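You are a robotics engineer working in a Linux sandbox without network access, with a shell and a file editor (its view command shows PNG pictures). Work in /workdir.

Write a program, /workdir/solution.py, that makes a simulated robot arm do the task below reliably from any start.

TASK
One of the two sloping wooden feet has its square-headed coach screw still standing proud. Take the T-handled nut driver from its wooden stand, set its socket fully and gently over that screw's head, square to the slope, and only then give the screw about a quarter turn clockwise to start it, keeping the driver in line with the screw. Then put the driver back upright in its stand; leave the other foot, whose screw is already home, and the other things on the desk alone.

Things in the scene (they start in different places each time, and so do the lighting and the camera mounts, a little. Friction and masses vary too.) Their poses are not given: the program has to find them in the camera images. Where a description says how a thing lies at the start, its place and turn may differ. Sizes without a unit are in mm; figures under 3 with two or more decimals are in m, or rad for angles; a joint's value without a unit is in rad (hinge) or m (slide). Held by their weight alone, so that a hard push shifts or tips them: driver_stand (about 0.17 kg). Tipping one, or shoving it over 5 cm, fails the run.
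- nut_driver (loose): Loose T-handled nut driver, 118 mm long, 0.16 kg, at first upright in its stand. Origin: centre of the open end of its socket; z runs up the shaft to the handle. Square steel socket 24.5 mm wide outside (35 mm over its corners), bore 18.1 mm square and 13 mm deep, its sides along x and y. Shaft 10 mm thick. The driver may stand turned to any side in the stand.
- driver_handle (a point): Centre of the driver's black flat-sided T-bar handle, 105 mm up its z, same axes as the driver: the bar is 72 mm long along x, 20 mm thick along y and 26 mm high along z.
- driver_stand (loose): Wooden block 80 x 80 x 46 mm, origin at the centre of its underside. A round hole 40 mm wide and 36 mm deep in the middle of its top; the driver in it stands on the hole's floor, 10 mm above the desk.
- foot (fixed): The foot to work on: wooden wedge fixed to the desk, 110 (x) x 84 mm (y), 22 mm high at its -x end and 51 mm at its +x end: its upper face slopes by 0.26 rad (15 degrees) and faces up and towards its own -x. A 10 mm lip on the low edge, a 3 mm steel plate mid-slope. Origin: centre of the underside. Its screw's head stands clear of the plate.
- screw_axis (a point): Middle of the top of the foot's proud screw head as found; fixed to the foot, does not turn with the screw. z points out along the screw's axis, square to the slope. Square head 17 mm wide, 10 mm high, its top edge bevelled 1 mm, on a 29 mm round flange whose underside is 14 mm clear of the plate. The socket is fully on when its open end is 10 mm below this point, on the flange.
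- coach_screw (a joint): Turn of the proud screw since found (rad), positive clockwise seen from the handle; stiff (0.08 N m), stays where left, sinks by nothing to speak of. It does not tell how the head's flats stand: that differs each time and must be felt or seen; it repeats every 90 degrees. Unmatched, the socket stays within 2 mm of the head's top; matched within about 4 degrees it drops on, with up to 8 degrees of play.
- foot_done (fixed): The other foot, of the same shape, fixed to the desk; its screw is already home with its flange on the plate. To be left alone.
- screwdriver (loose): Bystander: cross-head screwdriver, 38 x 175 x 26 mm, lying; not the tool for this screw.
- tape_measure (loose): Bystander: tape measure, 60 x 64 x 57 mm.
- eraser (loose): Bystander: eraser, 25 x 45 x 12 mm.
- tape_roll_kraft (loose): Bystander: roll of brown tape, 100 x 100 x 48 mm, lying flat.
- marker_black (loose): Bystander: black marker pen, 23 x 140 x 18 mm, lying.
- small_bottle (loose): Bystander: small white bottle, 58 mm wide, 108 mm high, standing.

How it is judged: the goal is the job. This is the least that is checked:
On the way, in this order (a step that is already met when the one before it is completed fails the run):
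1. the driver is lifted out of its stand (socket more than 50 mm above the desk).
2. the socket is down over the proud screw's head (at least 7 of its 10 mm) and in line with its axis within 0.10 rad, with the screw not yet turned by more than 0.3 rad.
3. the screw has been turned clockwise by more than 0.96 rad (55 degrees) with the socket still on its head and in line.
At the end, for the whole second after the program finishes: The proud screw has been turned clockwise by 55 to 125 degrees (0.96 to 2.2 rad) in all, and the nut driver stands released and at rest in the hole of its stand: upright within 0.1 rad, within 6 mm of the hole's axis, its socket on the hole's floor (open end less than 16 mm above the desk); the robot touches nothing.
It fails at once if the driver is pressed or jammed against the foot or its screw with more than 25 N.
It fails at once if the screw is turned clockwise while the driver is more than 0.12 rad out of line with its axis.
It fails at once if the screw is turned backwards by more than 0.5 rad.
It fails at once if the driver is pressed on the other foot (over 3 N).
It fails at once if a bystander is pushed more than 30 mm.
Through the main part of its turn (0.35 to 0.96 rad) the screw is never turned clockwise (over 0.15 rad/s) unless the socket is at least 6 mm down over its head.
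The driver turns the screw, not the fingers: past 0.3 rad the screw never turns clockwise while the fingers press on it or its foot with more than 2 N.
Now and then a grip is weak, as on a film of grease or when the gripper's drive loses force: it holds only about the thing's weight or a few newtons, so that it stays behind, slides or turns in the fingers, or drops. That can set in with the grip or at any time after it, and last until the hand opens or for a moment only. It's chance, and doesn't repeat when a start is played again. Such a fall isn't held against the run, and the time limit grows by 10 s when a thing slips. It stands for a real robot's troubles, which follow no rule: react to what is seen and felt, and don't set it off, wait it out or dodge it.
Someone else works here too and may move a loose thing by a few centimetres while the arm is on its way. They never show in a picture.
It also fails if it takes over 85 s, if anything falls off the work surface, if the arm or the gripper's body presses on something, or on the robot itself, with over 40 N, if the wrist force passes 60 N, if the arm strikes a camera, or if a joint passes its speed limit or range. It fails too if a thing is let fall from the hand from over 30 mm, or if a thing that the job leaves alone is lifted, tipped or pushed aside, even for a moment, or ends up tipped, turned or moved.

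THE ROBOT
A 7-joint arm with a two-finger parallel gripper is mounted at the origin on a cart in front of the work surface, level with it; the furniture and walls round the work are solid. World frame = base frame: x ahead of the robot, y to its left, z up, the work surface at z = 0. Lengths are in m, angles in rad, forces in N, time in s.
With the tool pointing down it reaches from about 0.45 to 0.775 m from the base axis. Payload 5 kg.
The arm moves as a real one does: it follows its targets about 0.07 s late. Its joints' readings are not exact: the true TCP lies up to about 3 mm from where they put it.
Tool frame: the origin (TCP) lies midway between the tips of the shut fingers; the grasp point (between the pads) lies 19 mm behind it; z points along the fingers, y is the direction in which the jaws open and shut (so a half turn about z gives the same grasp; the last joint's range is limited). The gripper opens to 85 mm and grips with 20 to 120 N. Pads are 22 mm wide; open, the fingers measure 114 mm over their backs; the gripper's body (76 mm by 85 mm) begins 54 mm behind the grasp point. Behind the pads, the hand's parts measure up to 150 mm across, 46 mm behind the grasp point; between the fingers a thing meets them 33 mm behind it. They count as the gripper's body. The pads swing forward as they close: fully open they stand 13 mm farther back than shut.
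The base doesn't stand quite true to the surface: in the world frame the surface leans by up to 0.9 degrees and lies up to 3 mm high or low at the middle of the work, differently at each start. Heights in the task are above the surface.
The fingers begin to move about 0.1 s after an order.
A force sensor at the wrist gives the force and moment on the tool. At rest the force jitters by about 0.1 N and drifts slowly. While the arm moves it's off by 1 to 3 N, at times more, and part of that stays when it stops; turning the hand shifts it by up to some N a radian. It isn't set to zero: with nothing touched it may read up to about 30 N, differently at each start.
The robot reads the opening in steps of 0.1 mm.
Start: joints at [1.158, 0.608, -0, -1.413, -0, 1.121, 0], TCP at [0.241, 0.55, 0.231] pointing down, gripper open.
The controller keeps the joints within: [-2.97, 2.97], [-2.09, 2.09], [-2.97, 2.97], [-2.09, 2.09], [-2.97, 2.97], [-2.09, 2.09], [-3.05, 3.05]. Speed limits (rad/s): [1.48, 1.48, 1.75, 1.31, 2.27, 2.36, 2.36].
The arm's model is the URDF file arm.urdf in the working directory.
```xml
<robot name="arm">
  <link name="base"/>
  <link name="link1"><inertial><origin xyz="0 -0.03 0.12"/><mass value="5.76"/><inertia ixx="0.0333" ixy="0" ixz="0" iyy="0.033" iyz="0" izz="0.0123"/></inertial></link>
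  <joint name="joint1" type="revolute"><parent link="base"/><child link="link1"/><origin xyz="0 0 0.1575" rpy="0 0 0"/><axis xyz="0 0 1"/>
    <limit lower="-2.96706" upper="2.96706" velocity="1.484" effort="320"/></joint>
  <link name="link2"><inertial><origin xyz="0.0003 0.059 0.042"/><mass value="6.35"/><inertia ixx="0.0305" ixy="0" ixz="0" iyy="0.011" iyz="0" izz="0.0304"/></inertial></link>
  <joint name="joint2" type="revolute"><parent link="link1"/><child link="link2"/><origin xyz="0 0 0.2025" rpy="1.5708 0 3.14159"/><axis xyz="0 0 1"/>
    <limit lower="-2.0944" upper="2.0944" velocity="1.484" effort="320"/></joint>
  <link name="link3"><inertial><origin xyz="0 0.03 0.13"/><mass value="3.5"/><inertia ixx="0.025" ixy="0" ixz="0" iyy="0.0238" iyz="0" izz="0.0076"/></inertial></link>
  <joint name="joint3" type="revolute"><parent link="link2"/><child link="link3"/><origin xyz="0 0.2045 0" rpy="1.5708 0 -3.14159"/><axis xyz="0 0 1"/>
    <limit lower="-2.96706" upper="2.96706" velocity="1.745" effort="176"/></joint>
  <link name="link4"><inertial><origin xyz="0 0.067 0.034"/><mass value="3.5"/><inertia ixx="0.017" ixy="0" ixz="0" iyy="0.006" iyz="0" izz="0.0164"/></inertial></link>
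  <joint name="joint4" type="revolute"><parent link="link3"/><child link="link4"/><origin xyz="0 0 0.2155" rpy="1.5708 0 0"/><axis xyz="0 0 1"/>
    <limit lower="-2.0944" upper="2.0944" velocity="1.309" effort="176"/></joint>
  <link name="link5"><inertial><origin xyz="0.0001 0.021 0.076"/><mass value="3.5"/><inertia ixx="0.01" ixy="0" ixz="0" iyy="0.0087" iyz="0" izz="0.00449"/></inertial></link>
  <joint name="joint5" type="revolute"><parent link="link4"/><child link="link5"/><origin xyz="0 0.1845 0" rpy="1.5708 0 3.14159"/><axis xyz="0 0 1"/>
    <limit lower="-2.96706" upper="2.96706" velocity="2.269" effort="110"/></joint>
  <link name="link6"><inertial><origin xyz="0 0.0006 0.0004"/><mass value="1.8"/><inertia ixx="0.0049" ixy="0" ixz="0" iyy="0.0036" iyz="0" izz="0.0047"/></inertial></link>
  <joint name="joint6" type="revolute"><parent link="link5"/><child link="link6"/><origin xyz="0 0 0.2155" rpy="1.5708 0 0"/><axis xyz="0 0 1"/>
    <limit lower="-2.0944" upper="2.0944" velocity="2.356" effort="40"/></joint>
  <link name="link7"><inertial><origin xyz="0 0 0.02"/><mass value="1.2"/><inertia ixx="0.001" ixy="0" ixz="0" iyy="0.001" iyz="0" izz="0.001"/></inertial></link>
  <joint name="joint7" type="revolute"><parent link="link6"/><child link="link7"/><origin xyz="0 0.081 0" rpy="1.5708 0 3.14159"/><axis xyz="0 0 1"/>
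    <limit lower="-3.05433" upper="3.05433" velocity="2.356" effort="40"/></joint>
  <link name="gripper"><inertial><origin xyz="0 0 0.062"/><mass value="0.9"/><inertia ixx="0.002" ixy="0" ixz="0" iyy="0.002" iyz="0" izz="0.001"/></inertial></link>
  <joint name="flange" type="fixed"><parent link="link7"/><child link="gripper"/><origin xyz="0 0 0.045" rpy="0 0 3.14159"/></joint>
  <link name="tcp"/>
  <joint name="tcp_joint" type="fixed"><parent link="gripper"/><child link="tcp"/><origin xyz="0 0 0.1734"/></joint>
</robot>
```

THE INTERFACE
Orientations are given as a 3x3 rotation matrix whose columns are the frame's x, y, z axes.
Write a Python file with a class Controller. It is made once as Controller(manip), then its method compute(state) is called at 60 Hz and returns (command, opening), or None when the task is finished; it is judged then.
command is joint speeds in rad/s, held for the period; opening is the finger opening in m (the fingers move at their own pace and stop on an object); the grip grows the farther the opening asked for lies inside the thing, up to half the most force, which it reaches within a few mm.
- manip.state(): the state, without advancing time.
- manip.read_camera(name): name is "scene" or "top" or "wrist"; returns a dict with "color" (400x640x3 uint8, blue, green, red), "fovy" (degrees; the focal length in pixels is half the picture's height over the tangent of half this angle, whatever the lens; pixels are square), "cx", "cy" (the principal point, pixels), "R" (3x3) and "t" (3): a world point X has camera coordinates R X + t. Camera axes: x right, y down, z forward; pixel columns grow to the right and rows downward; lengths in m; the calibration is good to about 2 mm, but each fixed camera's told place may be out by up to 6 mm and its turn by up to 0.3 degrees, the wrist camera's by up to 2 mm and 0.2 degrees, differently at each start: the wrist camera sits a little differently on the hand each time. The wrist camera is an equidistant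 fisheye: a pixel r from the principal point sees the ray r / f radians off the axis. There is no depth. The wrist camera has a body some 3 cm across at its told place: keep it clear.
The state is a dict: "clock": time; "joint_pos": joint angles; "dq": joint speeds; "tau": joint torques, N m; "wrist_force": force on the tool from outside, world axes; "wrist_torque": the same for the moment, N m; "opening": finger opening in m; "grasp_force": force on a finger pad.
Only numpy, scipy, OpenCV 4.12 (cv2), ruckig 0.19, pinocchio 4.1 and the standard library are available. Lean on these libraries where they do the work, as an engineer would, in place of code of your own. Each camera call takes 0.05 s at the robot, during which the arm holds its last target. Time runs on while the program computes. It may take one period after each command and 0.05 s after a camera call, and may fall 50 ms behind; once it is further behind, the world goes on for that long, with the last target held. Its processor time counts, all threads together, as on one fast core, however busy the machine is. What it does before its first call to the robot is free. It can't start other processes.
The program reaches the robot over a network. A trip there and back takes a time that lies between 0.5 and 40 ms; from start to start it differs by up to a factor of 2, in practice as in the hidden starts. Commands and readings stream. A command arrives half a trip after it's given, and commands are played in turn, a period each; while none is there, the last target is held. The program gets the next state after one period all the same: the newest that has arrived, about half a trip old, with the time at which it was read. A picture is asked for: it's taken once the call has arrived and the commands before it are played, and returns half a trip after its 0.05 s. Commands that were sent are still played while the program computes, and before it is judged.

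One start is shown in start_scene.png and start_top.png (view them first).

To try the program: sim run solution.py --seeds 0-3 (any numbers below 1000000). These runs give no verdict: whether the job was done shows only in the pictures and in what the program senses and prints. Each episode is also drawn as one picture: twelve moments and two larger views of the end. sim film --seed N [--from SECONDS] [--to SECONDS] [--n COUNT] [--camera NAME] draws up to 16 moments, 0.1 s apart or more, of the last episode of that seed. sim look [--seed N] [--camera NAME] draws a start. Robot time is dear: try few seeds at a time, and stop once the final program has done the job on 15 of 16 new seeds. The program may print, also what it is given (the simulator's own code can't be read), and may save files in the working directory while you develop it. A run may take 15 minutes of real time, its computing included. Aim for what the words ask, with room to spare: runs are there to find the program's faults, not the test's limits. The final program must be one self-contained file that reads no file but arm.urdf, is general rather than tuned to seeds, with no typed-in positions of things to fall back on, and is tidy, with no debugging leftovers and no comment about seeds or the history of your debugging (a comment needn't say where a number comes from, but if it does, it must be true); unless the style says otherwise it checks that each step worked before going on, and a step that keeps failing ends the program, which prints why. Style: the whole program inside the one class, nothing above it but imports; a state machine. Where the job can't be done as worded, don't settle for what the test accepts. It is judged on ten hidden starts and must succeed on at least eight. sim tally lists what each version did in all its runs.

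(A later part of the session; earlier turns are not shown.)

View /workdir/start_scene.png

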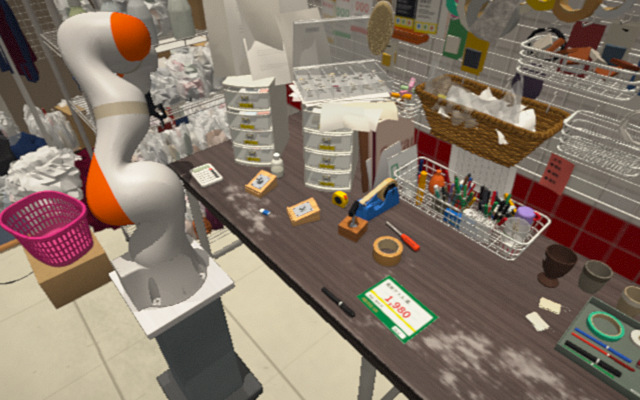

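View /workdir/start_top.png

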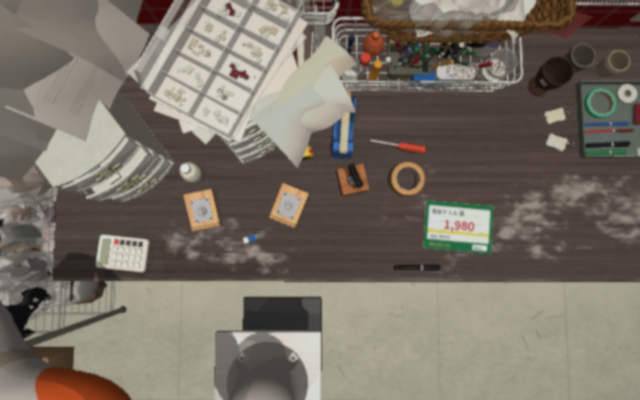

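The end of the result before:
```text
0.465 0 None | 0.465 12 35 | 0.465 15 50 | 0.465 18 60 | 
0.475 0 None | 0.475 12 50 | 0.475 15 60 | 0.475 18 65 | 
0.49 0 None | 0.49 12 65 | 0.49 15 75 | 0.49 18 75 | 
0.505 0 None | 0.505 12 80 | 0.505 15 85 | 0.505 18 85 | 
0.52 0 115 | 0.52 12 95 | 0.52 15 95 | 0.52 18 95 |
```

```bash
cd /workdir; cat > solution.py <<'E'
import itertools
from types import SimpleNamespace

import cv2
import numpy as np
import pinocchio as pin
import ruckig
from scipy.optimize import least_squares


class Controller:
    """Starts the proud coach screw with the T-handled nut driver and puts the driver back.

    A state machine: each state is a generator that yields one joint target per control period
    and returns the name of the next state.

    Frames: a foot's frame lies on top of its plate with z along the screw; `screw` lies on top of
    the head with x square to a flat; `grip` is the driver's pose in the tool frame.
    """

    PERIOD = 1 / 60
    JOINT_RANGE = np.array([2.95, 2.07, 2.95, 2.085, 2.95, 2.07, 3.03])
    JOINT_SPEED = np.array([1.48, 1.48, 1.75, 1.31, 2.27, 2.36, 2.36])
    OPEN = 0.085
    PAD_DEPTH = 0.019

    SLOPE = np.radians(15)
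    PLATE_HEIGHT = 0.0396
    PROUD_TOP, HOME_TOP, HEAD_HEIGHT = 0.026, 0.012, 0.010
    STAND_HEIGHT, HOLE_FLOOR = 0.046, 0.010
    HANDLE_HEIGHT, HANDLE_THICKNESS = 0.105, 0.020

    # The hand leans along the handle, towards its camera. That shows the socket to the camera
    # and keeps the wrist far enough from the shoulder over a foot that stands near the base.
    GRIP_LEAN = np.radians(15)
    CARRY_HEIGHT = 0.09
    HOVER = 0.015
    QUARTER = np.pi / 2
    PLAY = np.radians(4)
    ENOUGH_TURN = np.radians(78)

    def __init__(self, manip):
        cv2.setNumThreads(1)
        self.manip = manip
        self.arm = pin.buildModelFromUrdf("arm.urdf")
        self.arm_data = self.arm.createData()
        self.tcp = self.arm.getFrameId("tcp")
        self.build_shapes()

        self.sensed = None
        self.target = None
        self.opening = self.OPEN
        self.setbacks = {}
        self.mount = np.zeros(6)
        self.feet = []
        self.foot = self.screw = self.stand = self.driver = self.grip = None
        self.foot_views = []
        self.turned = 0.0
        self.bite = None

        self.states = {
            "survey": self.survey, "inspect_feet": self.inspect_feet, "find_driver": self.find_driver,
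            "grasp": self.grasp, "lift": self.lift, "line_up": self.line_up, "seat": self.seat,
            "turn": self.turn, "withdraw": self.withdraw, "carry_back": self.carry_back,
            "set_down": self.set_down, "check_stand": self.check_stand}
        self.state = "survey"
        self.running = self.states[self.state]()

    def compute(self, state):
        self.sensed = state
        if self.target is None:
            self.target = np.array(state["joint_pos"])
        while self.state in self.states:
            try:
                goal = np.clip(next(self.running), -self.JOINT_RANGE, self.JOINT_RANGE)
            except StopIteration as end:
                self.state = end.value
                self.say(f"-> {self.state}")
                if self.state in self.states:
                    self.running = self.states[self.state]()
                continue
            speed = (goal - self.target) / self.PERIOD
            speed /= max(1.0, np.max(np.abs(speed) / (0.85 * self.JOINT_SPEED)))
            self.target = self.target + speed * self.PERIOD
            return speed, self.opening
        return None

    def say(self, text):
        print(f"{self.sensed['clock']:5.1f} s  {text}")

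    def setback(self, why, next_state, allowed=3):
        """Names the state to go on with after a failed check, or ends the job if it keeps failing."""
        self.setbacks[why] = self.setbacks.get(why, 0) + 1
        if self.setbacks[why] > allowed:
            self.say(f"giving up: {why}")
            return "failed"
        self.say(why)
        return next_state

    # ------------------------------------------------------------------ states

    def survey(self):
        """Rough places of the feet and the stand, from the overhead camera."""
        view = yield from self.look("top")
        wood, grid = self.wood_map(view, (0.53, 0.0, self.PLATE_HEIGHT), (0.25, 0.55), 0.004)
        feet = self.match_template(wood, grid, self.foot_template, np.pi, count=2)
        for foot, _ in feet:
            wood[np.linalg.norm(grid - foot.translation, axis=2) < 0.07] = 0
        (stand, score), = self.match_template(wood, grid, self.stand_template, self.QUARTER)
        self.say(f"survey {[(f.translation.round(3), round(s, 2)) for f, s in feet + [(stand, score)]]}")
        if min(score, feet[1][1]) < 0.3:
            return self.setback("the overhead camera does not show two feet and a stand", "survey")
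        self.stand = stand * self.pose((0, 0, -self.PLATE_HEIGHT))
        self.feet = sorted((foot for foot, _ in feet), key=lambda foot: self.distance(foot, self.hand()))
        return "inspect_feet"

    def inspect_feet(self):
        """Finds the proud screw and how its flats stand, and calibrates the wrist camera's mount."""
        for rough in self.feet:
            views, foot = [], None
            first_side = 1 if self.target[6] < 0.1 else -1
            for side in (first_side, 0, -first_side):
                yield from self.travel(self.view_joints(rough.translation, 1.3 * side, 0.2 * abs(side), 0.25))
                views.append((yield from self.look()))
                foot, support = self.fit_foot(views, rough, foot)
                turns = np.radians(np.arange(0, 90, 0.5))
                proud, home = (self.head_scores(views, foot, top, turns) for top in (self.PROUD_TOP, self.HOME_TOP))
                self.say(f"foot {support:.2f} {proud.max():.2f} {home.max():.2f} {np.degrees(turns[proud.argmax()]):.1f} {foot.translation.round(4)} {self.mount.round(4)}")
                if support > 0.7 and home.max() > max(proud.max(), 0) + 0.3:
                    break
            if support > 0.7 and proud.max() > max(home.max(), 0) + 0.12:
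                self.foot = foot
                self.head = self.pose((0, 0, self.PROUD_TOP), yaw=turns[proud.argmax()])
                return "find_driver"
        return self.setback("no foot shows a proud screw", "inspect_feet", allowed=1)

    def find_driver(self):
        """Looks at the stand from above and measures it and the driver."""
        top = self.stand.translation + [0, 0, self.STAND_HEIGHT]
        yield from self.travel(self.view_joints(top, np.clip(-self.target[6], -0.8, 0.8), 0.0, 0.29))
        view = yield from self.look()
        if not self.find_stand(view):
            return self.setback("the stand is not where it was", "find_driver")
        if not self.find_driver_in_stand(view):
            return self.setback("the driver is not upright in its stand", "find_driver")
        return "grasp"

    def grasp(self):
        """Comes down over the handle, checking on the way that it has not been moved, and grips it."""
        plan = self.plan_grasp()
        if plan is None:
            return self.setback("the driver is out of reach", "find_driver", allowed=0)
        self.driver, joints = plan
        yield from self.travel(joints)
        for clearance in (0.0, None):
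            view = yield from self.look()
            stand, _ = self.fit([view], self.stand_shape, self.stand, [0.004, 0.004, 0.001, 0.002, 0.002, 0.05],
                                (8, 4, 2), self.occluders(view, self.driver))
            driver, support = self.fit([view], self.driver_shape[:1], self.driver, [0.004, 0.004, 0.001, 0.004, 0.004, 0.06],
                                       (10, 5, 3, 2), self.occluders(view))
            self.say(f"grasp look {support:.2f} {_:.2f} {self.show(self.driver.inverse() * driver)} {self.show(self.stand.inverse() * stand)}")
            if support < 0.6 or self.distance(driver, self.driver) > (0.003 if clearance is None else 0.008):
                yield from self.rise(self.CARRY_HEIGHT + 0.08)
                return self.setback("the driver has been moved", "find_driver")
            self.driver, self.stand = driver, stand
            if clearance is None:
                break
            if not (yield from self.slide(self.driver * self.hold(), 0.1, guard=8)):
                yield from self.rise(self.CARRY_HEIGHT + 0.08)
                return self.setback("the fingers touched something on the way down", "find_driver")
        yield from self.set_fingers(0.0)
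        self.grip = self.hand().inverse() * self.driver
        if not self.holding():
            yield from self.let_go()
            return self.setback("the fingers did not close on the handle", "find_driver")
        return "lift"

    def lift(self):
        """Draws the driver out of the stand and checks that it came along."""
        yield from self.slide(self.raised(self.hand(), self.CARRY_HEIGHT - self.HOLE_FLOOR), 0.12)
        view = yield from self.look()
        self.measure_grip(view)
        return "line_up"

    def line_up(self):
        """Rehearses the turn backwards above the screw, to learn how the force sensor's zero
        shifts with it, and measures foot and socket in one picture."""
        self.bite = self.plan_bite()
        if self.bite is None:
            return self.setback("the screw is out of reach", "carry_back", allowed=0)
        start, end = self.bite
        yield from self.travel(self.solve(self.over_screw(end, self.HOVER + 0.015)), pace=0.6)
        yield from self.slide(self.over_screw(end, self.HOVER), 0.08)
        view = yield from self.look()
        self.measure_grip(view)
        angles, wrenches = [], []
        for share in self.ramp(1.0 / abs(end - start), 3.0 / abs(end - start)):
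            yield self.track(self.over_screw(end + share * (start - end), self.HOVER), self.target)
            angles.append(self.socket()[3])
            wrenches.append(self.wrench())
        self.drift = np.linalg.lstsq(self.harmonics(np.array(angles)).T, np.array(wrenches), rcond=None)[0]
        view = yield from self.look()
        self.measure_grip(view)
        foot, support = self.fit([view], self.foot_shape, self.foot, [0.002, 0.002, 0.0005, 0.001, 0.001, 0.002],
                                 (5, 3, 2), self.occluders(view, view.hand * self.grip))
        self.say(f"hover foot {support:.2f} {self.show(self.foot.inverse() * foot)} bite {np.degrees(self.bite)}")
        self.foot = foot
        return "seat"

    def seat(self):
        """Lowers the socket over the head under force control."""
        angle = self.bite[0]
        yield from self.slide(self.over_screw(angle, 0.003), 0.04)
        yield from self.tare()
        self.offset = np.array([0.0, 0.0, 0.003])
        pressed = 0
        for _ in range(round(6 / self.PERIOD)):
            force = yield from self.comply(angle, 4.0)
            pressed = pressed + 1 if force[2] > 3.0 else 0
            if pressed > 20:
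                break
        self.say(f"seat {self.socket() * 1000}")
        if self.offset[2] > -0.008:
            yield from self.slide(self.over_screw(angle, self.HOVER), 0.04)
            return self.setback("the socket did not go on", "carry_back")
        return "turn"

    def turn(self):
        """Turns the screw while leaning lightly on it and giving way to side forces."""
        start, end = self.bite
        for share in self.ramp(0.6 / abs(end - start), 2.0 / abs(end - start)):
            yield from self.comply(start + share * (end - start), 2.5)
        for share in np.linspace(0, 1, 24):
            yield from self.comply(end + share * 0.8 * self.PLAY, 2.5)
        self.turned += start - end - self.PLAY
        self.angle = end + 0.8 * self.PLAY
        return "withdraw"

    def withdraw(self):
        while self.offset[2] < 0.002:
            yield from self.comply(self.angle, -8.0, speed=0.012)
        yield from self.slide(self.over_screw(self.angle, self.HOVER + 0.015), 0.08)
        view = yield from self.look()
        self.measure_grip(view)
        return "carry_back" if self.turned >= self.ENOUGH_TURN else "line_up"

    def carry_back(self):
        """Brings the driver over the stand, which may have been moved meanwhile."""
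        yield from self.travel(self.plan_return(), pace=0.6)
        view = yield from self.look()
        self.measure_grip(view)
        before = self.stand
        if not self.find_stand(view, view.hand * self.grip):
            return self.setback("the stand is not where it was", "carry_back")
        self.say(f"stand moved {self.distance(before, self.stand) * 1000:.1f}")
        if self.distance(before, self.stand) > 0.006:
            return self.setback("the stand has been moved", "carry_back")
        return "set_down"

    def set_down(self):
        """Lowers the driver into the hole until the floor carries it, and lets go."""
        heading = self.heading(self.stand.inverse() * self.hand() * self.grip)

        def over_hole(height):
            return self.stand * self.pose((0, 0, height), yaw=heading) * self.grip.inverse()

        yield from self.slide(over_hole(self.STAND_HEIGHT + 0.006), 0.1)
        view = yield from self.look()
        before = self.stand
        self.find_stand(view, view.hand * self.grip)
        self.say(f"stand moved {self.distance(before, self.stand) * 1000:.1f}")
        yield from self.slide(over_hole(self.STAND_HEIGHT - 0.004), 0.012, guard=3)
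        yield from self.slide(over_hole(self.HOLE_FLOOR + 0.003), 0.05, guard=4)
        yield from self.wait(0.2)
        touched = not (yield from self.slide(over_hole(self.HOLE_FLOOR - 0.004), 0.005, guard=1.5))
        self.say(f"down {touched} {self.show(self.stand.inverse() * self.hand() * self.grip)}")
        yield from self.let_go()
        return "check_stand"

    def check_stand(self):
        view = yield from self.look()
        self.find_stand(view)
        self.find_driver_in_stand(view)
        return "done"

    # ------------------------------------------------------------------ planning

    def hold(self):
        """The tool's pose in the driver's frame when it grips the handle."""
        return (self.pose((0, 0, self.HANDLE_HEIGHT), pitch=self.GRIP_LEAN) * self.pose(roll=np.pi)
                * self.pose((0, 0, self.PAD_DEPTH)))

    def view_joints(self, point, swing, lean, distance):
        """Joints that aim the wrist camera at a point, the hand swung from outward and leaning."""
        azimuth = np.arctan2(point[1], point[0])
        attitude = self.pose(point, yaw=azimuth + swing) * self.pose(pitch=lean) * self.pose(roll=np.pi)
        hand = attitude * self.pose((-0.035, -0.008, 0.143 - distance))
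        for outward in np.arange(0, 0.1, 0.01):
            joints = self.solve(self.pose(outward * np.array([np.cos(azimuth), np.sin(azimuth), 0])) * hand)
            if joints is not None:
                return joints
        return self.target

    def plan_grasp(self):
        """Of the handle's two ends, leans towards the one that keeps the wrist off the furniture."""
        ends = sorted((self.driver, self.driver * self.pose(yaw=np.pi)), key=lambda pose: pose.rotation[0, 0])
        for driver in ends:
            hand = driver * self.hold()
            joints = self.solve(driver * self.pose((0, 0, 0.05)) * self.hold())
            if joints is not None and all(self.reach(pose, joints) is not None
                                          for pose in (hand, self.raised(hand, self.CARRY_HEIGHT))):
                return driver, joints
        return None

    def plan_bite(self):
        """Start and end angle of the socket for the rest of the turn, or for half of it if the
        arm cannot follow all the way."""
        flats = -self.turned + self.QUARTER * np.arange(-3, 4)
        azimuth = np.arctan2(*self.foot.translation[1::-1])
        outward = azimuth - self.heading(self.foot * self.head)
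        outward = (outward + np.pi) % (2 * np.pi) - np.pi
        remaining = self.QUARTER - self.turned
        for arc in np.arange(remaining, np.radians(10), -np.radians(3)) + self.PLAY:
            if self.turned + arc - self.PLAY < self.ENOUGH_TURN:
                arc = min(arc, self.QUARTER / 2 + self.PLAY)
            start = min(flats, key=lambda angle: abs(angle - arc / 2 - outward))
            if all(self.solve(self.over_screw(angle, height)) is not None
                   for angle in (start, start - arc) for height in (-self.HEAD_HEIGHT, self.HOVER + 0.015)):
                return start, start - arc
        return None

    def plan_return(self):
        """Joints that hold the driver upright over the stand, the hand leaning inward if it can."""
        azimuth = np.arctan2(*self.stand.translation[1::-1])
        side = -1 if self.target[6] > 0 else 1
        for swing in (2.2, 1.6, 1.0, 0.0):
            heading = azimuth + side * swing - self.heading(self.stand)
            high, low = (self.solve(self.stand * self.pose((0, 0, height), yaw=heading) * self.grip.inverse())
                         for height in (self.CARRY_HEIGHT, 0.0))
            if high is not None and low is not None:
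                return high
        return self.target

    def over_screw(self, angle, height, aside=(0.0, 0.0)):
        """The tool's pose that puts the socket's mouth at a height above the head, in line with it."""
        return self.foot * self.head * self.pose((*aside, height), yaw=angle) * self.grip.inverse()

    # ------------------------------------------------------------------ geometry

    @staticmethod
    def pose(position=(0, 0, 0), roll=0.0, pitch=0.0, yaw=0.0):
        return pin.SE3(pin.rpy.rpyToMatrix(roll, pitch, yaw), np.array(position, float))

    @staticmethod
    def step(change):
        return pin.SE3(pin.exp3(np.array(change[3:], float)), np.array(change[:3], float))

    @staticmethod
    def place(pose, points):
        return points @ pose.rotation.T + pose.translation

    @staticmethod
    def distance(a, b):
        return np.linalg.norm(a.translation - b.translation)

    @staticmethod
    def heading(pose):
        return np.arctan2(pose.rotation[1, 0], pose.rotation[0, 0])

    @staticmethod
    def show(pose):
        return f"{(pose.translation * 1000).round(1)} {np.degrees(pin.log3(pose.rotation)).round(1)}"

    def raised(self, pose, height):
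        return self.pose((0, 0, height)) * pose

    # ------------------------------------------------------------------ arm and fingers

    def hand(self, joints=None):
        pin.framesForwardKinematics(self.arm, self.arm_data, self.target if joints is None else joints)
        return self.arm_data.oMf[self.tcp].copy()

    def track(self, pose, joints):
        """Inverse kinematics from a nearby start, with the elbow's swivel (joint 3) kept."""
        joints = joints.copy()
        for _ in range(30):
            now = self.hand(joints)
            error = np.r_[pose.translation - now.translation, pin.log3(pose.rotation @ now.rotation.T)]
            if np.abs(error).max() < 1e-6:
                break
            jacobian = pin.computeFrameJacobian(self.arm, self.arm_data, joints, self.tcp, pin.LOCAL_WORLD_ALIGNED)
            jacobian[:, 2] = 0
            change = jacobian.T @ np.linalg.solve(jacobian @ jacobian.T + 1e-6 * np.eye(6), error)
            joints += change / max(1.0, np.abs(change).max() / 0.4)
        return joints

    def reach(self, pose, start):
        """Joints for a pose with some range to spare, or None."""
        joints = (self.track(pose, start) + np.pi) % (2 * np.pi) - np.pi
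        spare = np.array([0.05, 0.05, 0.05, 0.008, 0.05, 0.05, 0.1])
        if np.all(np.abs(joints) < self.JOINT_RANGE - spare) and self.distance(self.hand(joints), pose) < 1e-4:
            return joints
        return None

    def solve(self, pose):
        """Elbow-up joints for a pose, or None. The elbow swivels only if the last joint needs it."""
        azimuth = np.arctan2(*pose.translation[1::-1])
        for swivel in (0.0, 0.5, -0.5):
            joints = self.reach(pose, np.array([azimuth, 0.5, swivel, -1.7, 0, 0.9, azimuth - self.heading(pose)]))
            if joints is not None:
                return joints
        return None

    def ramp(self, speed, acceleration):
        """Shares of a smooth move from 0 to 1, one per period."""
        wanted = ruckig.InputParameter(1)
        wanted.current_position, wanted.target_position = [0.0], [1.0]
        wanted.max_velocity, wanted.max_acceleration, wanted.max_jerk = [speed], [acceleration], [8 * acceleration]
        course = ruckig.Trajectory(1)
        ruckig.Ruckig(1).calculate(wanted, course)
        times = np.arange(self.PERIOD, course.duration + self.PERIOD, self.PERIOD)
        return [course.at_time(min(time, course.duration))[0][0] for time in times]

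    def travel(self, goal, pace=0.8, speed=1.0, guard=25.0):
        """Moves to joint angles with the tool on a nearly straight line that keeps off the base.
        Stops and returns False if the wrist force changes by more than the guard."""
        start = self.target
        first, last, middle = self.hand(start), self.hand(goal), self.hand((start + goal) / 2)
        halfway = (first.translation + last.translation) / 2
        nearest = min(np.hypot(*first.translation[:2]), np.hypot(*last.translation[:2]), 0.48)
        halfway[:2] *= max(1.0, nearest / np.hypot(*halfway[:2]))
        bend = self.track(pin.SE3(middle.rotation, halfway), (start + goal) / 2) - (start + goal) / 2
        span = np.abs(goal - start) + 4 * np.abs(bend) + 1e-4
        length = self.distance(first, last) + 1e-4
        zero = self.wrench()[:3]
        for share in self.ramp(min(np.min(pace * self.JOINT_SPEED / span), speed / length),
                               min(5 * pace / span.max(), 6 * speed / length, 2 * pace / length)):
            yield start + share * (goal - start) + 4 * share * (1 - share) * bend
            if np.linalg.norm(self.wrench()[:3] - zero) > guard:
                return False
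        return True

    def slide(self, pose, speed, guard=15.0):
        """A short straight move."""
        return (yield from self.travel(self.track(pose, self.target), 0.5, speed, guard))

    def rise(self, height):
        hand = self.hand()
        yield from self.slide(self.raised(hand, max(0.0, height - hand.translation[2])), 0.15, guard=40)

    def wait(self, time):
        for _ in range(round(time / self.PERIOD)):
            yield self.target

    def set_fingers(self, opening):
        """Orders an opening and waits until the fingers have stopped."""
        self.opening = opening
        yield from self.wait(0.25)
        for _ in range(20):
            before = self.sensed["opening"]
            yield from self.wait(0.1)
            if abs(self.sensed["opening"] - before) < 0.0003:
                break

    def holding(self):
        return abs(self.sensed["opening"] - self.HANDLE_THICKNESS) < 0.003

    def let_go(self):
        yield from self.set_fingers(self.OPEN)
        yield from self.rise(self.CARRY_HEIGHT + 0.08)

    # ------------------------------------------------------------------ touch

    def wrench(self):
        return np.r_[self.sensed["wrist_force"], self.sensed["wrist_torque"]]

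    def socket(self):
        """The socket's measured place and angle in the screw's frame."""
        pose = (self.foot * self.head).inverse() * self.hand(self.sensed["joint_pos"]) * self.grip
        return np.r_[pose.translation, self.heading(pose)]

    @staticmethod
    def harmonics(angle):
        return np.array([np.ones_like(angle), np.cos(angle), np.sin(angle)])

    def load(self):
        """Force and moment on the driver in the screw's axes, less the sensor's zero at this angle."""
        load = self.wrench() - self.harmonics(self.socket()[3]) @ self.drift
        return (load.reshape(2, 3) @ (self.foot * self.head).rotation).ravel()

    def tare(self):
        yield from self.wait(0.2)
        misses = []
        for _ in range(12):
            yield self.target
            misses.append(self.wrench() - self.harmonics(self.socket()[3]) @ self.drift)
        self.drift[0] += np.mean(misses, 0)

    def comply(self, angle, press, speed=0.005):
        """One period of admittance control: press along the screw, give way across it."""
        load = self.load()
        aside = np.sign(load[:2]) * np.maximum(np.abs(load[:2]) - 0.5, 0)
        velocity = np.r_[0.0006 * aside, 0.0012 * (load[2] - press)]
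        self.offset = self.offset + np.clip(velocity, -speed, speed) * self.PERIOD
        self.trace.append((self.sensed['clock'], *load, *self.offset, *self.socket(), self.sensed['opening'], self.sensed['grasp_force']))
        yield self.track(self.over_screw(angle, self.offset[2], self.offset[:2]), self.target)
        return load

    trace = []

    # ------------------------------------------------------------------ finding things

    def look(self, name="wrist"):
        """Waits for the arm to stand still and takes a picture."""
        for _ in range(40):
            yield self.target
            if np.abs(self.sensed["joint_pos"] - self.target).max() < 2e-4:
                break
        return self.make_view(self.manip.read_camera(name), self.hand() if name == "wrist" else None)

    def fit_foot(self, views, rough, known):
        """A foot's pose and the share of its outline that agrees. The first view also settles
        which end is the high one; three views calibrate the camera's mount too."""
        spread = [0.01, 0.01, 0.004, 0.008, 0.008, 0.1]
        if known is not None:
            return self.fit(views, self.foot_shape, known, spread, (4, 3, 2), calibrate=True)
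        wood, grid = self.wood_map(views[0], rough.translation, (0.1, 0.1), 0.003)
        (flat, _), = self.match_template(wood, grid, self.foot_template, np.pi)
        return max((self.fit(views, self.foot_shape, flat * self.pose(pitch=-self.SLOPE, yaw=yaw), spread, (12, 6, 3, 2))
                    for yaw in (0, np.pi)), key=lambda result: result[1])

    def find_stand(self, view, held=None):
        """Searches round the stand's last place and updates it."""
        top = self.stand.translation + [0, 0, self.STAND_HEIGHT]
        wood, grid = self.wood_map(view, top, (0.12, 0.12), 0.003)
        (flat, score), = self.match_template(wood, grid, self.stand_template, self.QUARTER)
        desk = self.foot * self.pose(pitch=self.SLOPE) * self.pose((0, 0, -self.PLATE_HEIGHT))
        x, y, _ = desk.actInv(flat.translation)
        guess = desk * self.pose((x, y, 0), yaw=self.heading(flat) - self.heading(desk))
        stand, support = self.fit([view], self.stand_shape, guess, [0.01, 0.01, 0.002, 0.003, 0.003, 0.1],
                                  (10, 5, 3, 2), self.occluders(view, held))
        self.say(f"stand {score:.2f} {support:.2f} {self.show(stand)}")
        if score < 0.25 or support < 0.5:
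            return False
        self.stand = stand
        return True

    def find_driver_in_stand(self, view):
        handle = self.driver_shape[0]
        guesses = (self.stand * self.pose((0, 0, self.HOLE_FLOOR), yaw=yaw) for yaw in np.arange(0, np.pi, 0.09))
        guess = max(guesses, key=lambda pose: len(self.match_edges(view, pose, handle, 6).points))
        self.driver, support = self.fit([view], [handle], guess, [0.004, 0.004, 0.001, 0.004, 0.004, 0.1],
                                        (10, 5, 3, 2), self.occluders(view))
        self.say(f"driver {support:.2f} {self.show(self.stand.inverse() * self.driver)}")
        return support > 0.6

    def measure_grip(self, view):
        self.say(f"grip {self.show(self.hold() * self.grip)} {self.sensed['opening']:.4f} {self.sensed['grasp_force']:.1f}")

    def head_scores(self, views, foot, top, turns):
        """For each turn of a head at the given height: how well dark bands match its flanks."""
        along = np.linspace(-0.0072, 0.0072, 9)
        total = np.zeros(len(turns))
        for view, quarter in itertools.product(views, range(4)):
            to_camera = self.camera(view) * foot
            facing = turns + quarter * self.QUARTER
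            out = np.c_[np.cos(facing), np.sin(facing), 0 * facing][:, None]
            line = 0.0085 * out + along[:, None] * np.cross([0, 0, 1], out)
            upper, lower = (self.pixels(view, self.place(to_camera, line + [0, 0, top - down]))
                            for down in (0.001, self.HEAD_HEIGHT))
            normal = self.square_to(upper[:, -1] - upper[:, 0])[:, None]
            width = np.sum((upper - lower) * normal, 2).mean(1)
            dark = view.looks["dark"][0]
            for edge, inward in ((upper, -normal), (lower, normal)):
                contrast = self.sample(dark, edge + inward) - self.sample(dark, edge - inward)
                contrast /= np.sqrt(np.abs(contrast) + 0.01)
                total += np.clip(width / 3, 0, 1) * (contrast.mean(1) - 0.5 * contrast.std(1))
        return total / len(views)

    def wood_map(self, view, centre, half, cell):
        """A plan of a level patch, 1 where it looks like pale wood, and its grid of points."""
        x, y = (np.arange(-size, size + cell / 2, cell) for size in half)
        grid = np.stack(np.meshgrid(x, y, [0.0]), -1)[:, :, 0] + centre
        warmth = self.sample(view.looks["wood"][0], self.pixels(view, self.place(self.camera(view), grid)))
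        return np.clip((warmth - np.median(warmth) - 0.05) / 0.06, 0, 1), grid

    def match_template(self, plan, grid, template, period, count=1):
        """The best places and turns of a template in a plan, each with its score."""
        cell = grid[0, 1, 0] - grid[0, 0, 0]
        size = int(0.085 / cell)
        x, y = np.meshgrid(*[np.arange(-size, size + 1) * cell] * 2)
        yaws = np.arange(0, period, 0.09)
        scores = []
        for yaw in yaws:
            kernel = template(np.abs(x * np.cos(yaw) + y * np.sin(yaw)), np.abs(y * np.cos(yaw) - x * np.sin(yaw)))
            scores.append(cv2.filter2D(plan, -1, kernel / kernel[kernel > 0].sum(), borderType=cv2.BORDER_CONSTANT))
        best, turn = np.max(scores, 0), np.argmax(scores, 0)
        found = []
        for _ in range(count):
            at = np.unravel_index(best.argmax(), best.shape)
            found.append((self.pose(grid[at], yaw=yaws[turn[at]]), float(best[at])))
            best[np.linalg.norm(grid - grid[at], axis=2) < 0.08] = -1
        return found

    @staticmethod
    def foot_template(x, y):
        outside = np.maximum(x - 0.056, y - 0.043)
        return np.select([(x < 0.034) & (y < 0.028), outside < 0, outside < 0.012], [-1.0, 1.0, -1.0])

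    @staticmethod
    def stand_template(x, y):
        outside = np.maximum(x, y) - 0.042
        return np.select([outside < 0, outside < 0.014], [1.0, -1.0])

    # ------------------------------------------------------------------ outline fitting

    def build_shapes(self):
        """Things are made of convex parts, each with the look that sets it off from its background."""
        def box(half_x, half_y, low, high):
            return np.array(list(itertools.product((-half_x, half_x), (-half_y, half_y), (low, high))))

        def ring(radius, x, y, z):
            angles = np.linspace(0, 2 * np.pi, 16, endpoint=False)
            return np.c_[x + radius * np.cos(angles), y + radius * np.sin(angles), np.full(16, z)]

        def part(corners, look, spacing, from_x=-1.0):
            return SimpleNamespace(corners=corners, look=look, spacing=spacing, from_x=from_x)

        face = np.array([[x, y, -0.003] for x in (-0.057, 0.0573) for y in (-0.042, 0.042)])
        base = face - np.outer([0.022, 0.022, 0.0513, 0.0513], [np.sin(self.SLOPE), 0, np.cos(self.SLOPE)])
        wedge_without_lip = part(np.r_[face, base], "wood", 0.004, from_x=-0.042)
        plate = part(box(0.035, 0.028, -0.003, 0.0), "steel", 0.003)
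        rivets = [part(ring(0.003, x, y, 0.0003), "dark", 0.002) for x in (-0.029, 0.029) for y in (-0.022, 0.022)]
        self.foot_shape = [wedge_without_lip, plate, *rivets]

        self.stand_shape = [part(box(0.04, 0.04, 0.0, self.STAND_HEIGHT), "wood", 0.003)]

        radius = 0.0055
        ball = np.concatenate([ring(radius * np.cos(a), 0, 0, radius * np.sin(a)) for a in np.linspace(-1.57, 1.57, 9)])
        core = box(0.036 - radius, 0.010 - radius, 0.092 + radius, 0.118 - radius)
        self.driver_shape = [part((core[:, None] + ball).reshape(-1, 3), "dark", 0.002),
                             part(box(0.01225, 0.01225, 0.0, 0.02), "steel", 0.002),
                             part(np.r_[ring(0.005, 0, 0, 0.02), ring(0.005, 0, 0, 0.092)], "steel", 0.002)]
        self.palm = part(box(0.036, 0.06, -0.1, -0.07), "dark", 0.004)
        self.finger = part(box(0.013, 0.012, -0.07, 0.0), "dark", 0.004)

    @staticmethod
    def make_view(shot, hand):
        """Each look is a pair of images: one blind to shadows, one that places an edge well."""
        blue, green, red = cv2.split(shot["color"].astype(np.float32))
        warmth = (green - blue) / (green + blue + 10)
        yellow = green ** 1.6 - blue ** 1.6
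        looks = {"wood": (warmth, yellow), "steel": (-warmth, -yellow), "dark": (-0.3 * np.log(red + 5), -red ** 1.6)}
        return SimpleNamespace(
            looks=looks, size=red.shape, hand=hand, centre=np.array([shot["cx"], shot["cy"]]),
            focal=len(red) / 2 / np.tan(np.radians(shot["fovy"]) / 2),
            told=pin.SE3(np.array(shot["R"]), np.array(shot["t"])))

    def camera(self, view, mount=None):
        """From world to camera, with the wrist camera's mount corrected."""
        if view.hand is None:
            return view.told
        return self.step(self.mount if mount is None else mount) * view.told

    @staticmethod
    def pixels(view, points):
        if view.hand is None:
            scale = 1 / points[..., 2]
        else:
            radius = np.hypot(points[..., 0], points[..., 1]) + 1e-12
            scale = np.arctan2(radius, points[..., 2]) / radius
        return view.centre + view.focal * scale[..., None] * points[..., :2]

    @staticmethod
    def sample(image, pixels):
        return cv2.remap(image, pixels.astype(np.float32), None, cv2.INTER_LINEAR, borderMode=cv2.BORDER_REPLICATE)

    @staticmethod
    def square_to(directions):
        return np.c_[directions[:, 1], -directions[:, 0]] / np.linalg.norm(directions, axis=1)[:, None]

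    def outline(self, view, pose, part):
        """Points on a part's silhouette, their pixels and the outward normals there."""
        to_camera = self.camera(view) * pose
        seen = self.place(to_camera, part.corners)
        flat = (seen[:, :2] / seen[:, 2:]).astype(np.float32)
        loop = part.corners[cv2.convexHull(flat, returnPoints=False).ravel()]
        sides = np.roll(loop, -1, 0) - loop
        lengths = np.linalg.norm(sides, axis=1)
        ends = np.cumsum(lengths)
        along = np.arange(part.spacing / 2, ends[-1], part.spacing)
        side = np.searchsorted(ends, along)
        tangents = sides[side] / lengths[side, None]
        points = loop[side] + sides[side] - (ends[side] - along)[:, None] * tangents
        at = self.pixels(view, self.place(to_camera, points))
        ahead = self.pixels(view, self.place(to_camera, points + 1e-4 * tangents))
        return points, at, self.square_to(ahead - at)

    def occluders(self, view, driver=None, parts=None):
        """A mask of what the hand, and the driver if given, hide in a wrist view."""
        width = self.sensed["opening"] / 2 + 0.011
        back = 0.013 * (self.sensed["opening"] / self.OPEN) ** 2
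        solids = [(view.hand, self.palm)]
        solids += [(view.hand * self.pose((0, side * width, -back)), self.finger) for side in (-1, 1)]
        if driver is not None:
            solids += [(driver, part) for part in parts or self.driver_shape]
        mask = np.zeros(view.size, np.uint8)
        for pose, part in solids:
            cv2.fillPoly(mask, [np.round(self.outline(view, pose, part)[1]).astype(np.int32)], 255)
        return cv2.dilate(mask, np.ones((7, 7), np.uint8))

    def match_edges(self, view, pose, part, reach, hidden=None):
        """Searches up to `reach` pixels across a part's expected outline for its edge."""
        points, at, normals = self.outline(view, pose, part)
        offsets = np.arange(-reach - 2, reach + 2.1, 0.5)
        lines = at[:, None] + offsets[:, None] * normals[:, None]
        steady, sharp = (-np.gradient(self.sample(image, lines), 0.5, axis=1) for image in view.looks[part.look])
        steady = steady * (np.abs(offsets) <= reach) * (1 - 0.5 * (offsets / (reach + 2)) ** 2)
        near = np.abs(offsets - offsets[steady.argmax(1)][:, None]) <= 1.5
        weight = near * (np.maximum(sharp, 0) ** 2 + 1e-9)
        found = at + normals * ((weight @ offsets) / weight.sum(1))[:, None]
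        visible = np.all((at > 3) & (at < np.array(view.size[::-1]) - 4), axis=1) & (points[:, 0] > part.from_x)
        if hidden is not None:
            visible &= self.sample(hidden, at[None])[0] == 0
        good = visible & (steady.max(1) > 0.02)
        return SimpleNamespace(points=points[good], found=found[good], normals=normals[good], sought=visible.sum())

    def fit(self, views, shape, guess, spread, reaches, hidden=None, calibrate=False):
        """Fits a shape's pose to the edges in the views, within a prior spread about a guess.
        Returns the pose and the share of the visible outline that agrees with it."""
        spread = np.r_[spread, [0.0012] * 3 + [0.002] * 3 if calibrate else []]

        def unpack(scaled):
            change = scaled * spread
            return guess * self.step(change[:6]), change[6:] if calibrate else self.mount

        def misses(scaled):
            pose, mount = unpack(scaled)
            return np.concatenate([
                np.sum((self.pixels(view, self.place(self.camera(view, mount) * pose, points)) - found) * normals, 1)
                for view, (points, found, normals) in zip(views, matches)])

        def cost(scaled):
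            miss = misses(scaled) / (0.25 * reach)
            return np.r_[0.5 * np.sign(miss) * np.sqrt(np.log1p(miss ** 2)), scaled]

        scaled = np.r_[np.zeros(6), self.mount / spread[6:] if calibrate else []]
        pose = guess
        for reach in reaches:
            edges = [[self.match_edges(view, pose, part, reach, hidden) for part in shape] for view in views]
            matches = [[np.concatenate(column) for column in zip(*((e.points, e.found, e.normals) for e in row))]
                       for row in edges]
            scaled = least_squares(cost, scaled, method="lm", ftol=1e-3, xtol=1e-3).x
            pose, self.mount = unpack(scaled)
        sought = sum(edge.sought for row in edges for edge in row)
        return pose, np.sum(np.abs(misses(scaled)) < 1.0) / max(sought, 20)
E
cat > dev/rec.py <<'E'
import pickle, numpy as np
_ns={};exec(compile(open('/workdir/solution.py').read(),'solution.py','exec'),_ns)
class Controller(_ns['Controller']):
    def __init__(s,m):
        s.shots=[];s.log=[];s.notes=[];super().__init__(m)
    def make_view(s,shot,hand):
        P=lambda a:None if getattr(s,a,None) is None else getattr(s,a).homogeneous
        s.shots.append(dict(shot,hand=None if hand is None else hand.homogeneous,state=s.state,sensed=s.sensed,mount=s.mount.copy(),**{a:P(a) for a in('foot','head','stand','driver','grip')}))
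        return super().make_view(shot,hand)
    def say(s,t): s.notes.append((s.sensed['clock'],t));super().say(t)
    def compute(s,st):
        if not s.log: s.id=int(abs(st['wrist_force'][0])*1000);print('id',s.id)
        try: r=super().compute(st)
        except Exception:
            import traceback;print(traceback.format_exc());r=None
        s.log.append((st,s.target.copy(),s.state))
        if r is None or len(s.log)%600==0 and s.log[-1][0]['clock']>70: pickle.dump((s.shots,s.log,s.notes,getattr(s,'trace',[])),open(f'/workdir/d/run_{s.id}.pkl','wb'))
        return r
E
sim run dev/rec.py --seeds 1,2
```

```text
seed 1: ran (38.18 s, 0.14 s of it while the program computed)
  peaks (forces smoothed over 0.04 s; joint_speed as a share of its limit): {'wrist_N': 8.07, 'joint_speed': 0.79}
  printed:
    id 1984
      0.0 s  survey [(array([ 0.5  , -0.062,  0.04 ]), 0.82), (array([ 0.484, -0.294,  0.04 ]), 0.77), (array([0.52 , 0.194, 0.04 ]), 0.62)]
      0.0 s  -> inspect_feet
      2.0 s  foot 1.00 -0.03 0.26 51.5 [ 0.5032 -0.0683  0.0403] [0. 0. 0. 0. 0. 0.]
      3.3 s  foot 0.99 -0.10 0.56 84.0 [ 0.5041 -0.0685  0.0408] [-0.0007  0.0001  0.0001  0.0003 -0.0007 -0.0002]
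      4.7 s  foot 1.00 0.33 -0.02 35.0 [ 0.4894 -0.306   0.041 ] [-0.0007  0.0001  0.0001  0.0003 -0.0007 -0.0002]
      6.0 s  foot 1.00 0.54 -0.10 35.5 [ 0.4896 -0.3061  0.0413] [-0.0009 -0.0001  0.0001 -0.0003 -0.0009 -0.0002]
      7.3 s  foot 1.00 0.39 -0.07 35.5 [ 0.4896 -0.306   0.0422] [-0.0008 -0.0002  0.0007 -0.0004 -0.0008 -0.0002]
      7.3 s  -> find_driver
      8.9 s  stand 0.61 0.89 [524.5 190.    2. ] [ 0.   0.3 11.5]
      8.9 s  driver 0.99 [ 0.4 -0.2  9.9] [  0.   0. 155.]
      8.9 s  -> grasp
     11.3 s  grasp look 0.96 0.91 [-0.3 -0.1 -0. ] [ 0.  -0.  -0.1] [ 0.2 -0.1 -0.3] [ 0.   0.  -0.1]
     12.2 s  grasp look 1.00 0.94 [ 0.   0.2 -0.2] [-0.  -0.  -0.6] [-0.1  0.1  0. ] [0.  0.  0.1]
     13.0 s  -> lift
     14.0 s  grip [ 0.   0.2 -0.2] [-0.  -0.  -0.6] 0.0191 58.5
     14.0 s  -> line_up
     17.4 s  grip [ 0.   0.2 -0.2] [-0.  -0.  -0.6] 0.0191 58.5
     19.6 s  grip [ 0.   0.2 -0.2] [-0.  -0.  -0.6] 0.0191 58.5
     19.6 s  hover foot 1.00 [-0.2 -0.1 -0.1] [0. 0. 0.] bite [ -90. -184.]
     19.6 s  -> seat
     24.0 s  seat [-4.30368297e-02  1.98011126e-02 -9.45666437e+00 -1.57083171e+03]
     24.0 s  -> turn
     27.6 s  -> withdraw
     29.5 s  grip [ 0.   0.2 -0.2] [-0.  -0.  -0.6] 0.0191 58.7
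     29.5 s  -> carry_back
     31.4 s  grip [ 0.   0.2 -0.2] [-0.  -0.  -0.6] 0.0191 58.6
     31.4 s  stand 0.77 0.97 [524.8 190.2   1.8] [ 0.   0.4 11.5]
     31.4 s  stand moved 0.3
     31.4 s  -> set_down
     32.2 s  stand 0.70 0.99 [524.8 190.1   1.7] [ 0.   0.4 11.4]
     32.2 s  stand moved 0.1
     35.2 s  down True [ 0.   0.  10.2] [   0.     0.  -117.6]
     36.7 s  -> check_stand
     36.8 s  stand 0.69 0.91 [524.7 190.1   1.9] [ 0.   0.4 11.5]
     36.8 s  driver 0.97 [ 0.  -0.4 10. ] [ 0.   0.  62.6]
     36.8 s  -> done
seed 2: ran (32.95 s, 0.14 s of it while the program computed)
  peaks (forces smoothed over 0.04 s; joint_speed as a share of its limit): {'wrist_N': 9.25, 'joint_speed': 0.78}
  printed:
    id 496
      0.0 s  survey [(array([ 0.512, -0.286,  0.04 ]), 0.72), (array([0.492, 0.21 , 0.04 ]), 0.72), (array([ 0.536, -0.07 ,  0.04 ]), 0.72)]
      0.0 s  -> inspect_feet
      1.6 s  foot 1.00 0.58 -0.09 62.0 [0.4875 0.2077 0.0427] [0. 0. 0. 0. 0. 0.]
      2.9 s  foot 1.00 0.87 -0.29 61.5 [0.4864 0.2082 0.043 ] [0.0007 0.0006 0.0001 0.0001 0.0012 0.0002]
      4.2 s  foot 1.00 0.84 -0.33 60.5 [0.4862 0.2084 0.0445] [ 0.0009 -0.      0.0014 -0.0005  0.0009  0.    ]
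      4.2 s  -> find_driver
      5.3 s  stand 0.60 0.90 [534.3 -69.2   2.4] [ 0.3 -0.8 67.2]
      5.3 s  driver 1.00 [ 0.2 -0.2  9.3] [ -0.  -0. 122.]
      5.3 s  -> grasp
      7.0 s  grasp look 0.96 0.98 [-0.8  0.7  0. ] [-0.  -0.   0.2] [-0.3 -0.4 -0.2] [ 0.   0.  -0.1]
      7.9 s  grasp look 0.97 0.99 [ 0.2  0.1 -0.2] [ 0.  -0.  -0.2] [-0.  -0.  -0.1] [0. 0. 0.]
      8.8 s  -> lift
      9.8 s  grip [ 0.2  0.1 -0.2] [ 0.  -0.  -0.2] 0.0193 58.5
      9.8 s  -> line_up
     11.9 s  grip [ 0.2  0.1 -0.2] [ 0.  -0.  -0.2] 0.0193 58.5
     14.2 s  grip [ 0.2  0.1 -0.2] [ 0.  -0.  -0.2] 0.0193 58.6
     14.2 s  hover foot 0.99 [-0.5 -0.  -0.3] [ 0. -0. -0.] bite [  0. -94.]
     14.2 s  -> seat
     19.2 s  seat [-6.54370910e-04  1.31945329e-02 -1.03713704e+01  9.20261685e-03]
     19.2 s  -> turn
     22.8 s  -> withdraw
     24.8 s  grip [ 0.2  0.1 -0.2] [ 0.  -0.  -0.2] 0.0193 58.7
     24.8 s  -> carry_back
     26.2 s  grip [ 0.2  0.1 -0.2] [ 0.  -0.  -0.2] 0.0193 58.7
     26.2 s  stand 0.77 0.98 [535.4 -69.5   0.9] [ 0.2 -0.8 66.9]
     26.2 s  stand moved 1.5
     26.2 s  -> set_down
     27.0 s  stand 0.69 0.97 [535.6 -69.6   1.2] [ 0.2 -0.8 67. ]
     27.0 s  stand moved 0.3
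     29.9 s  down True [ 0.  -0.  10.4] [ -0.   -0.  159.6]
     31.5 s  -> check_stand
     31.5 s  stand 0.68 0.92 [535.3 -69.4   1. ] [ 0.2 -0.8 67. ]
     31.5 s  driver 0.95 [ 0.1 -0.7  9.9] [  0.   -0.  159.6]
     31.5 s  -> done
seed 1 drawn, picture: /workdir/pics/film_23_1.png
seed 2 drawn, picture: /workdir/pics/film_23_2.png
2 run
```

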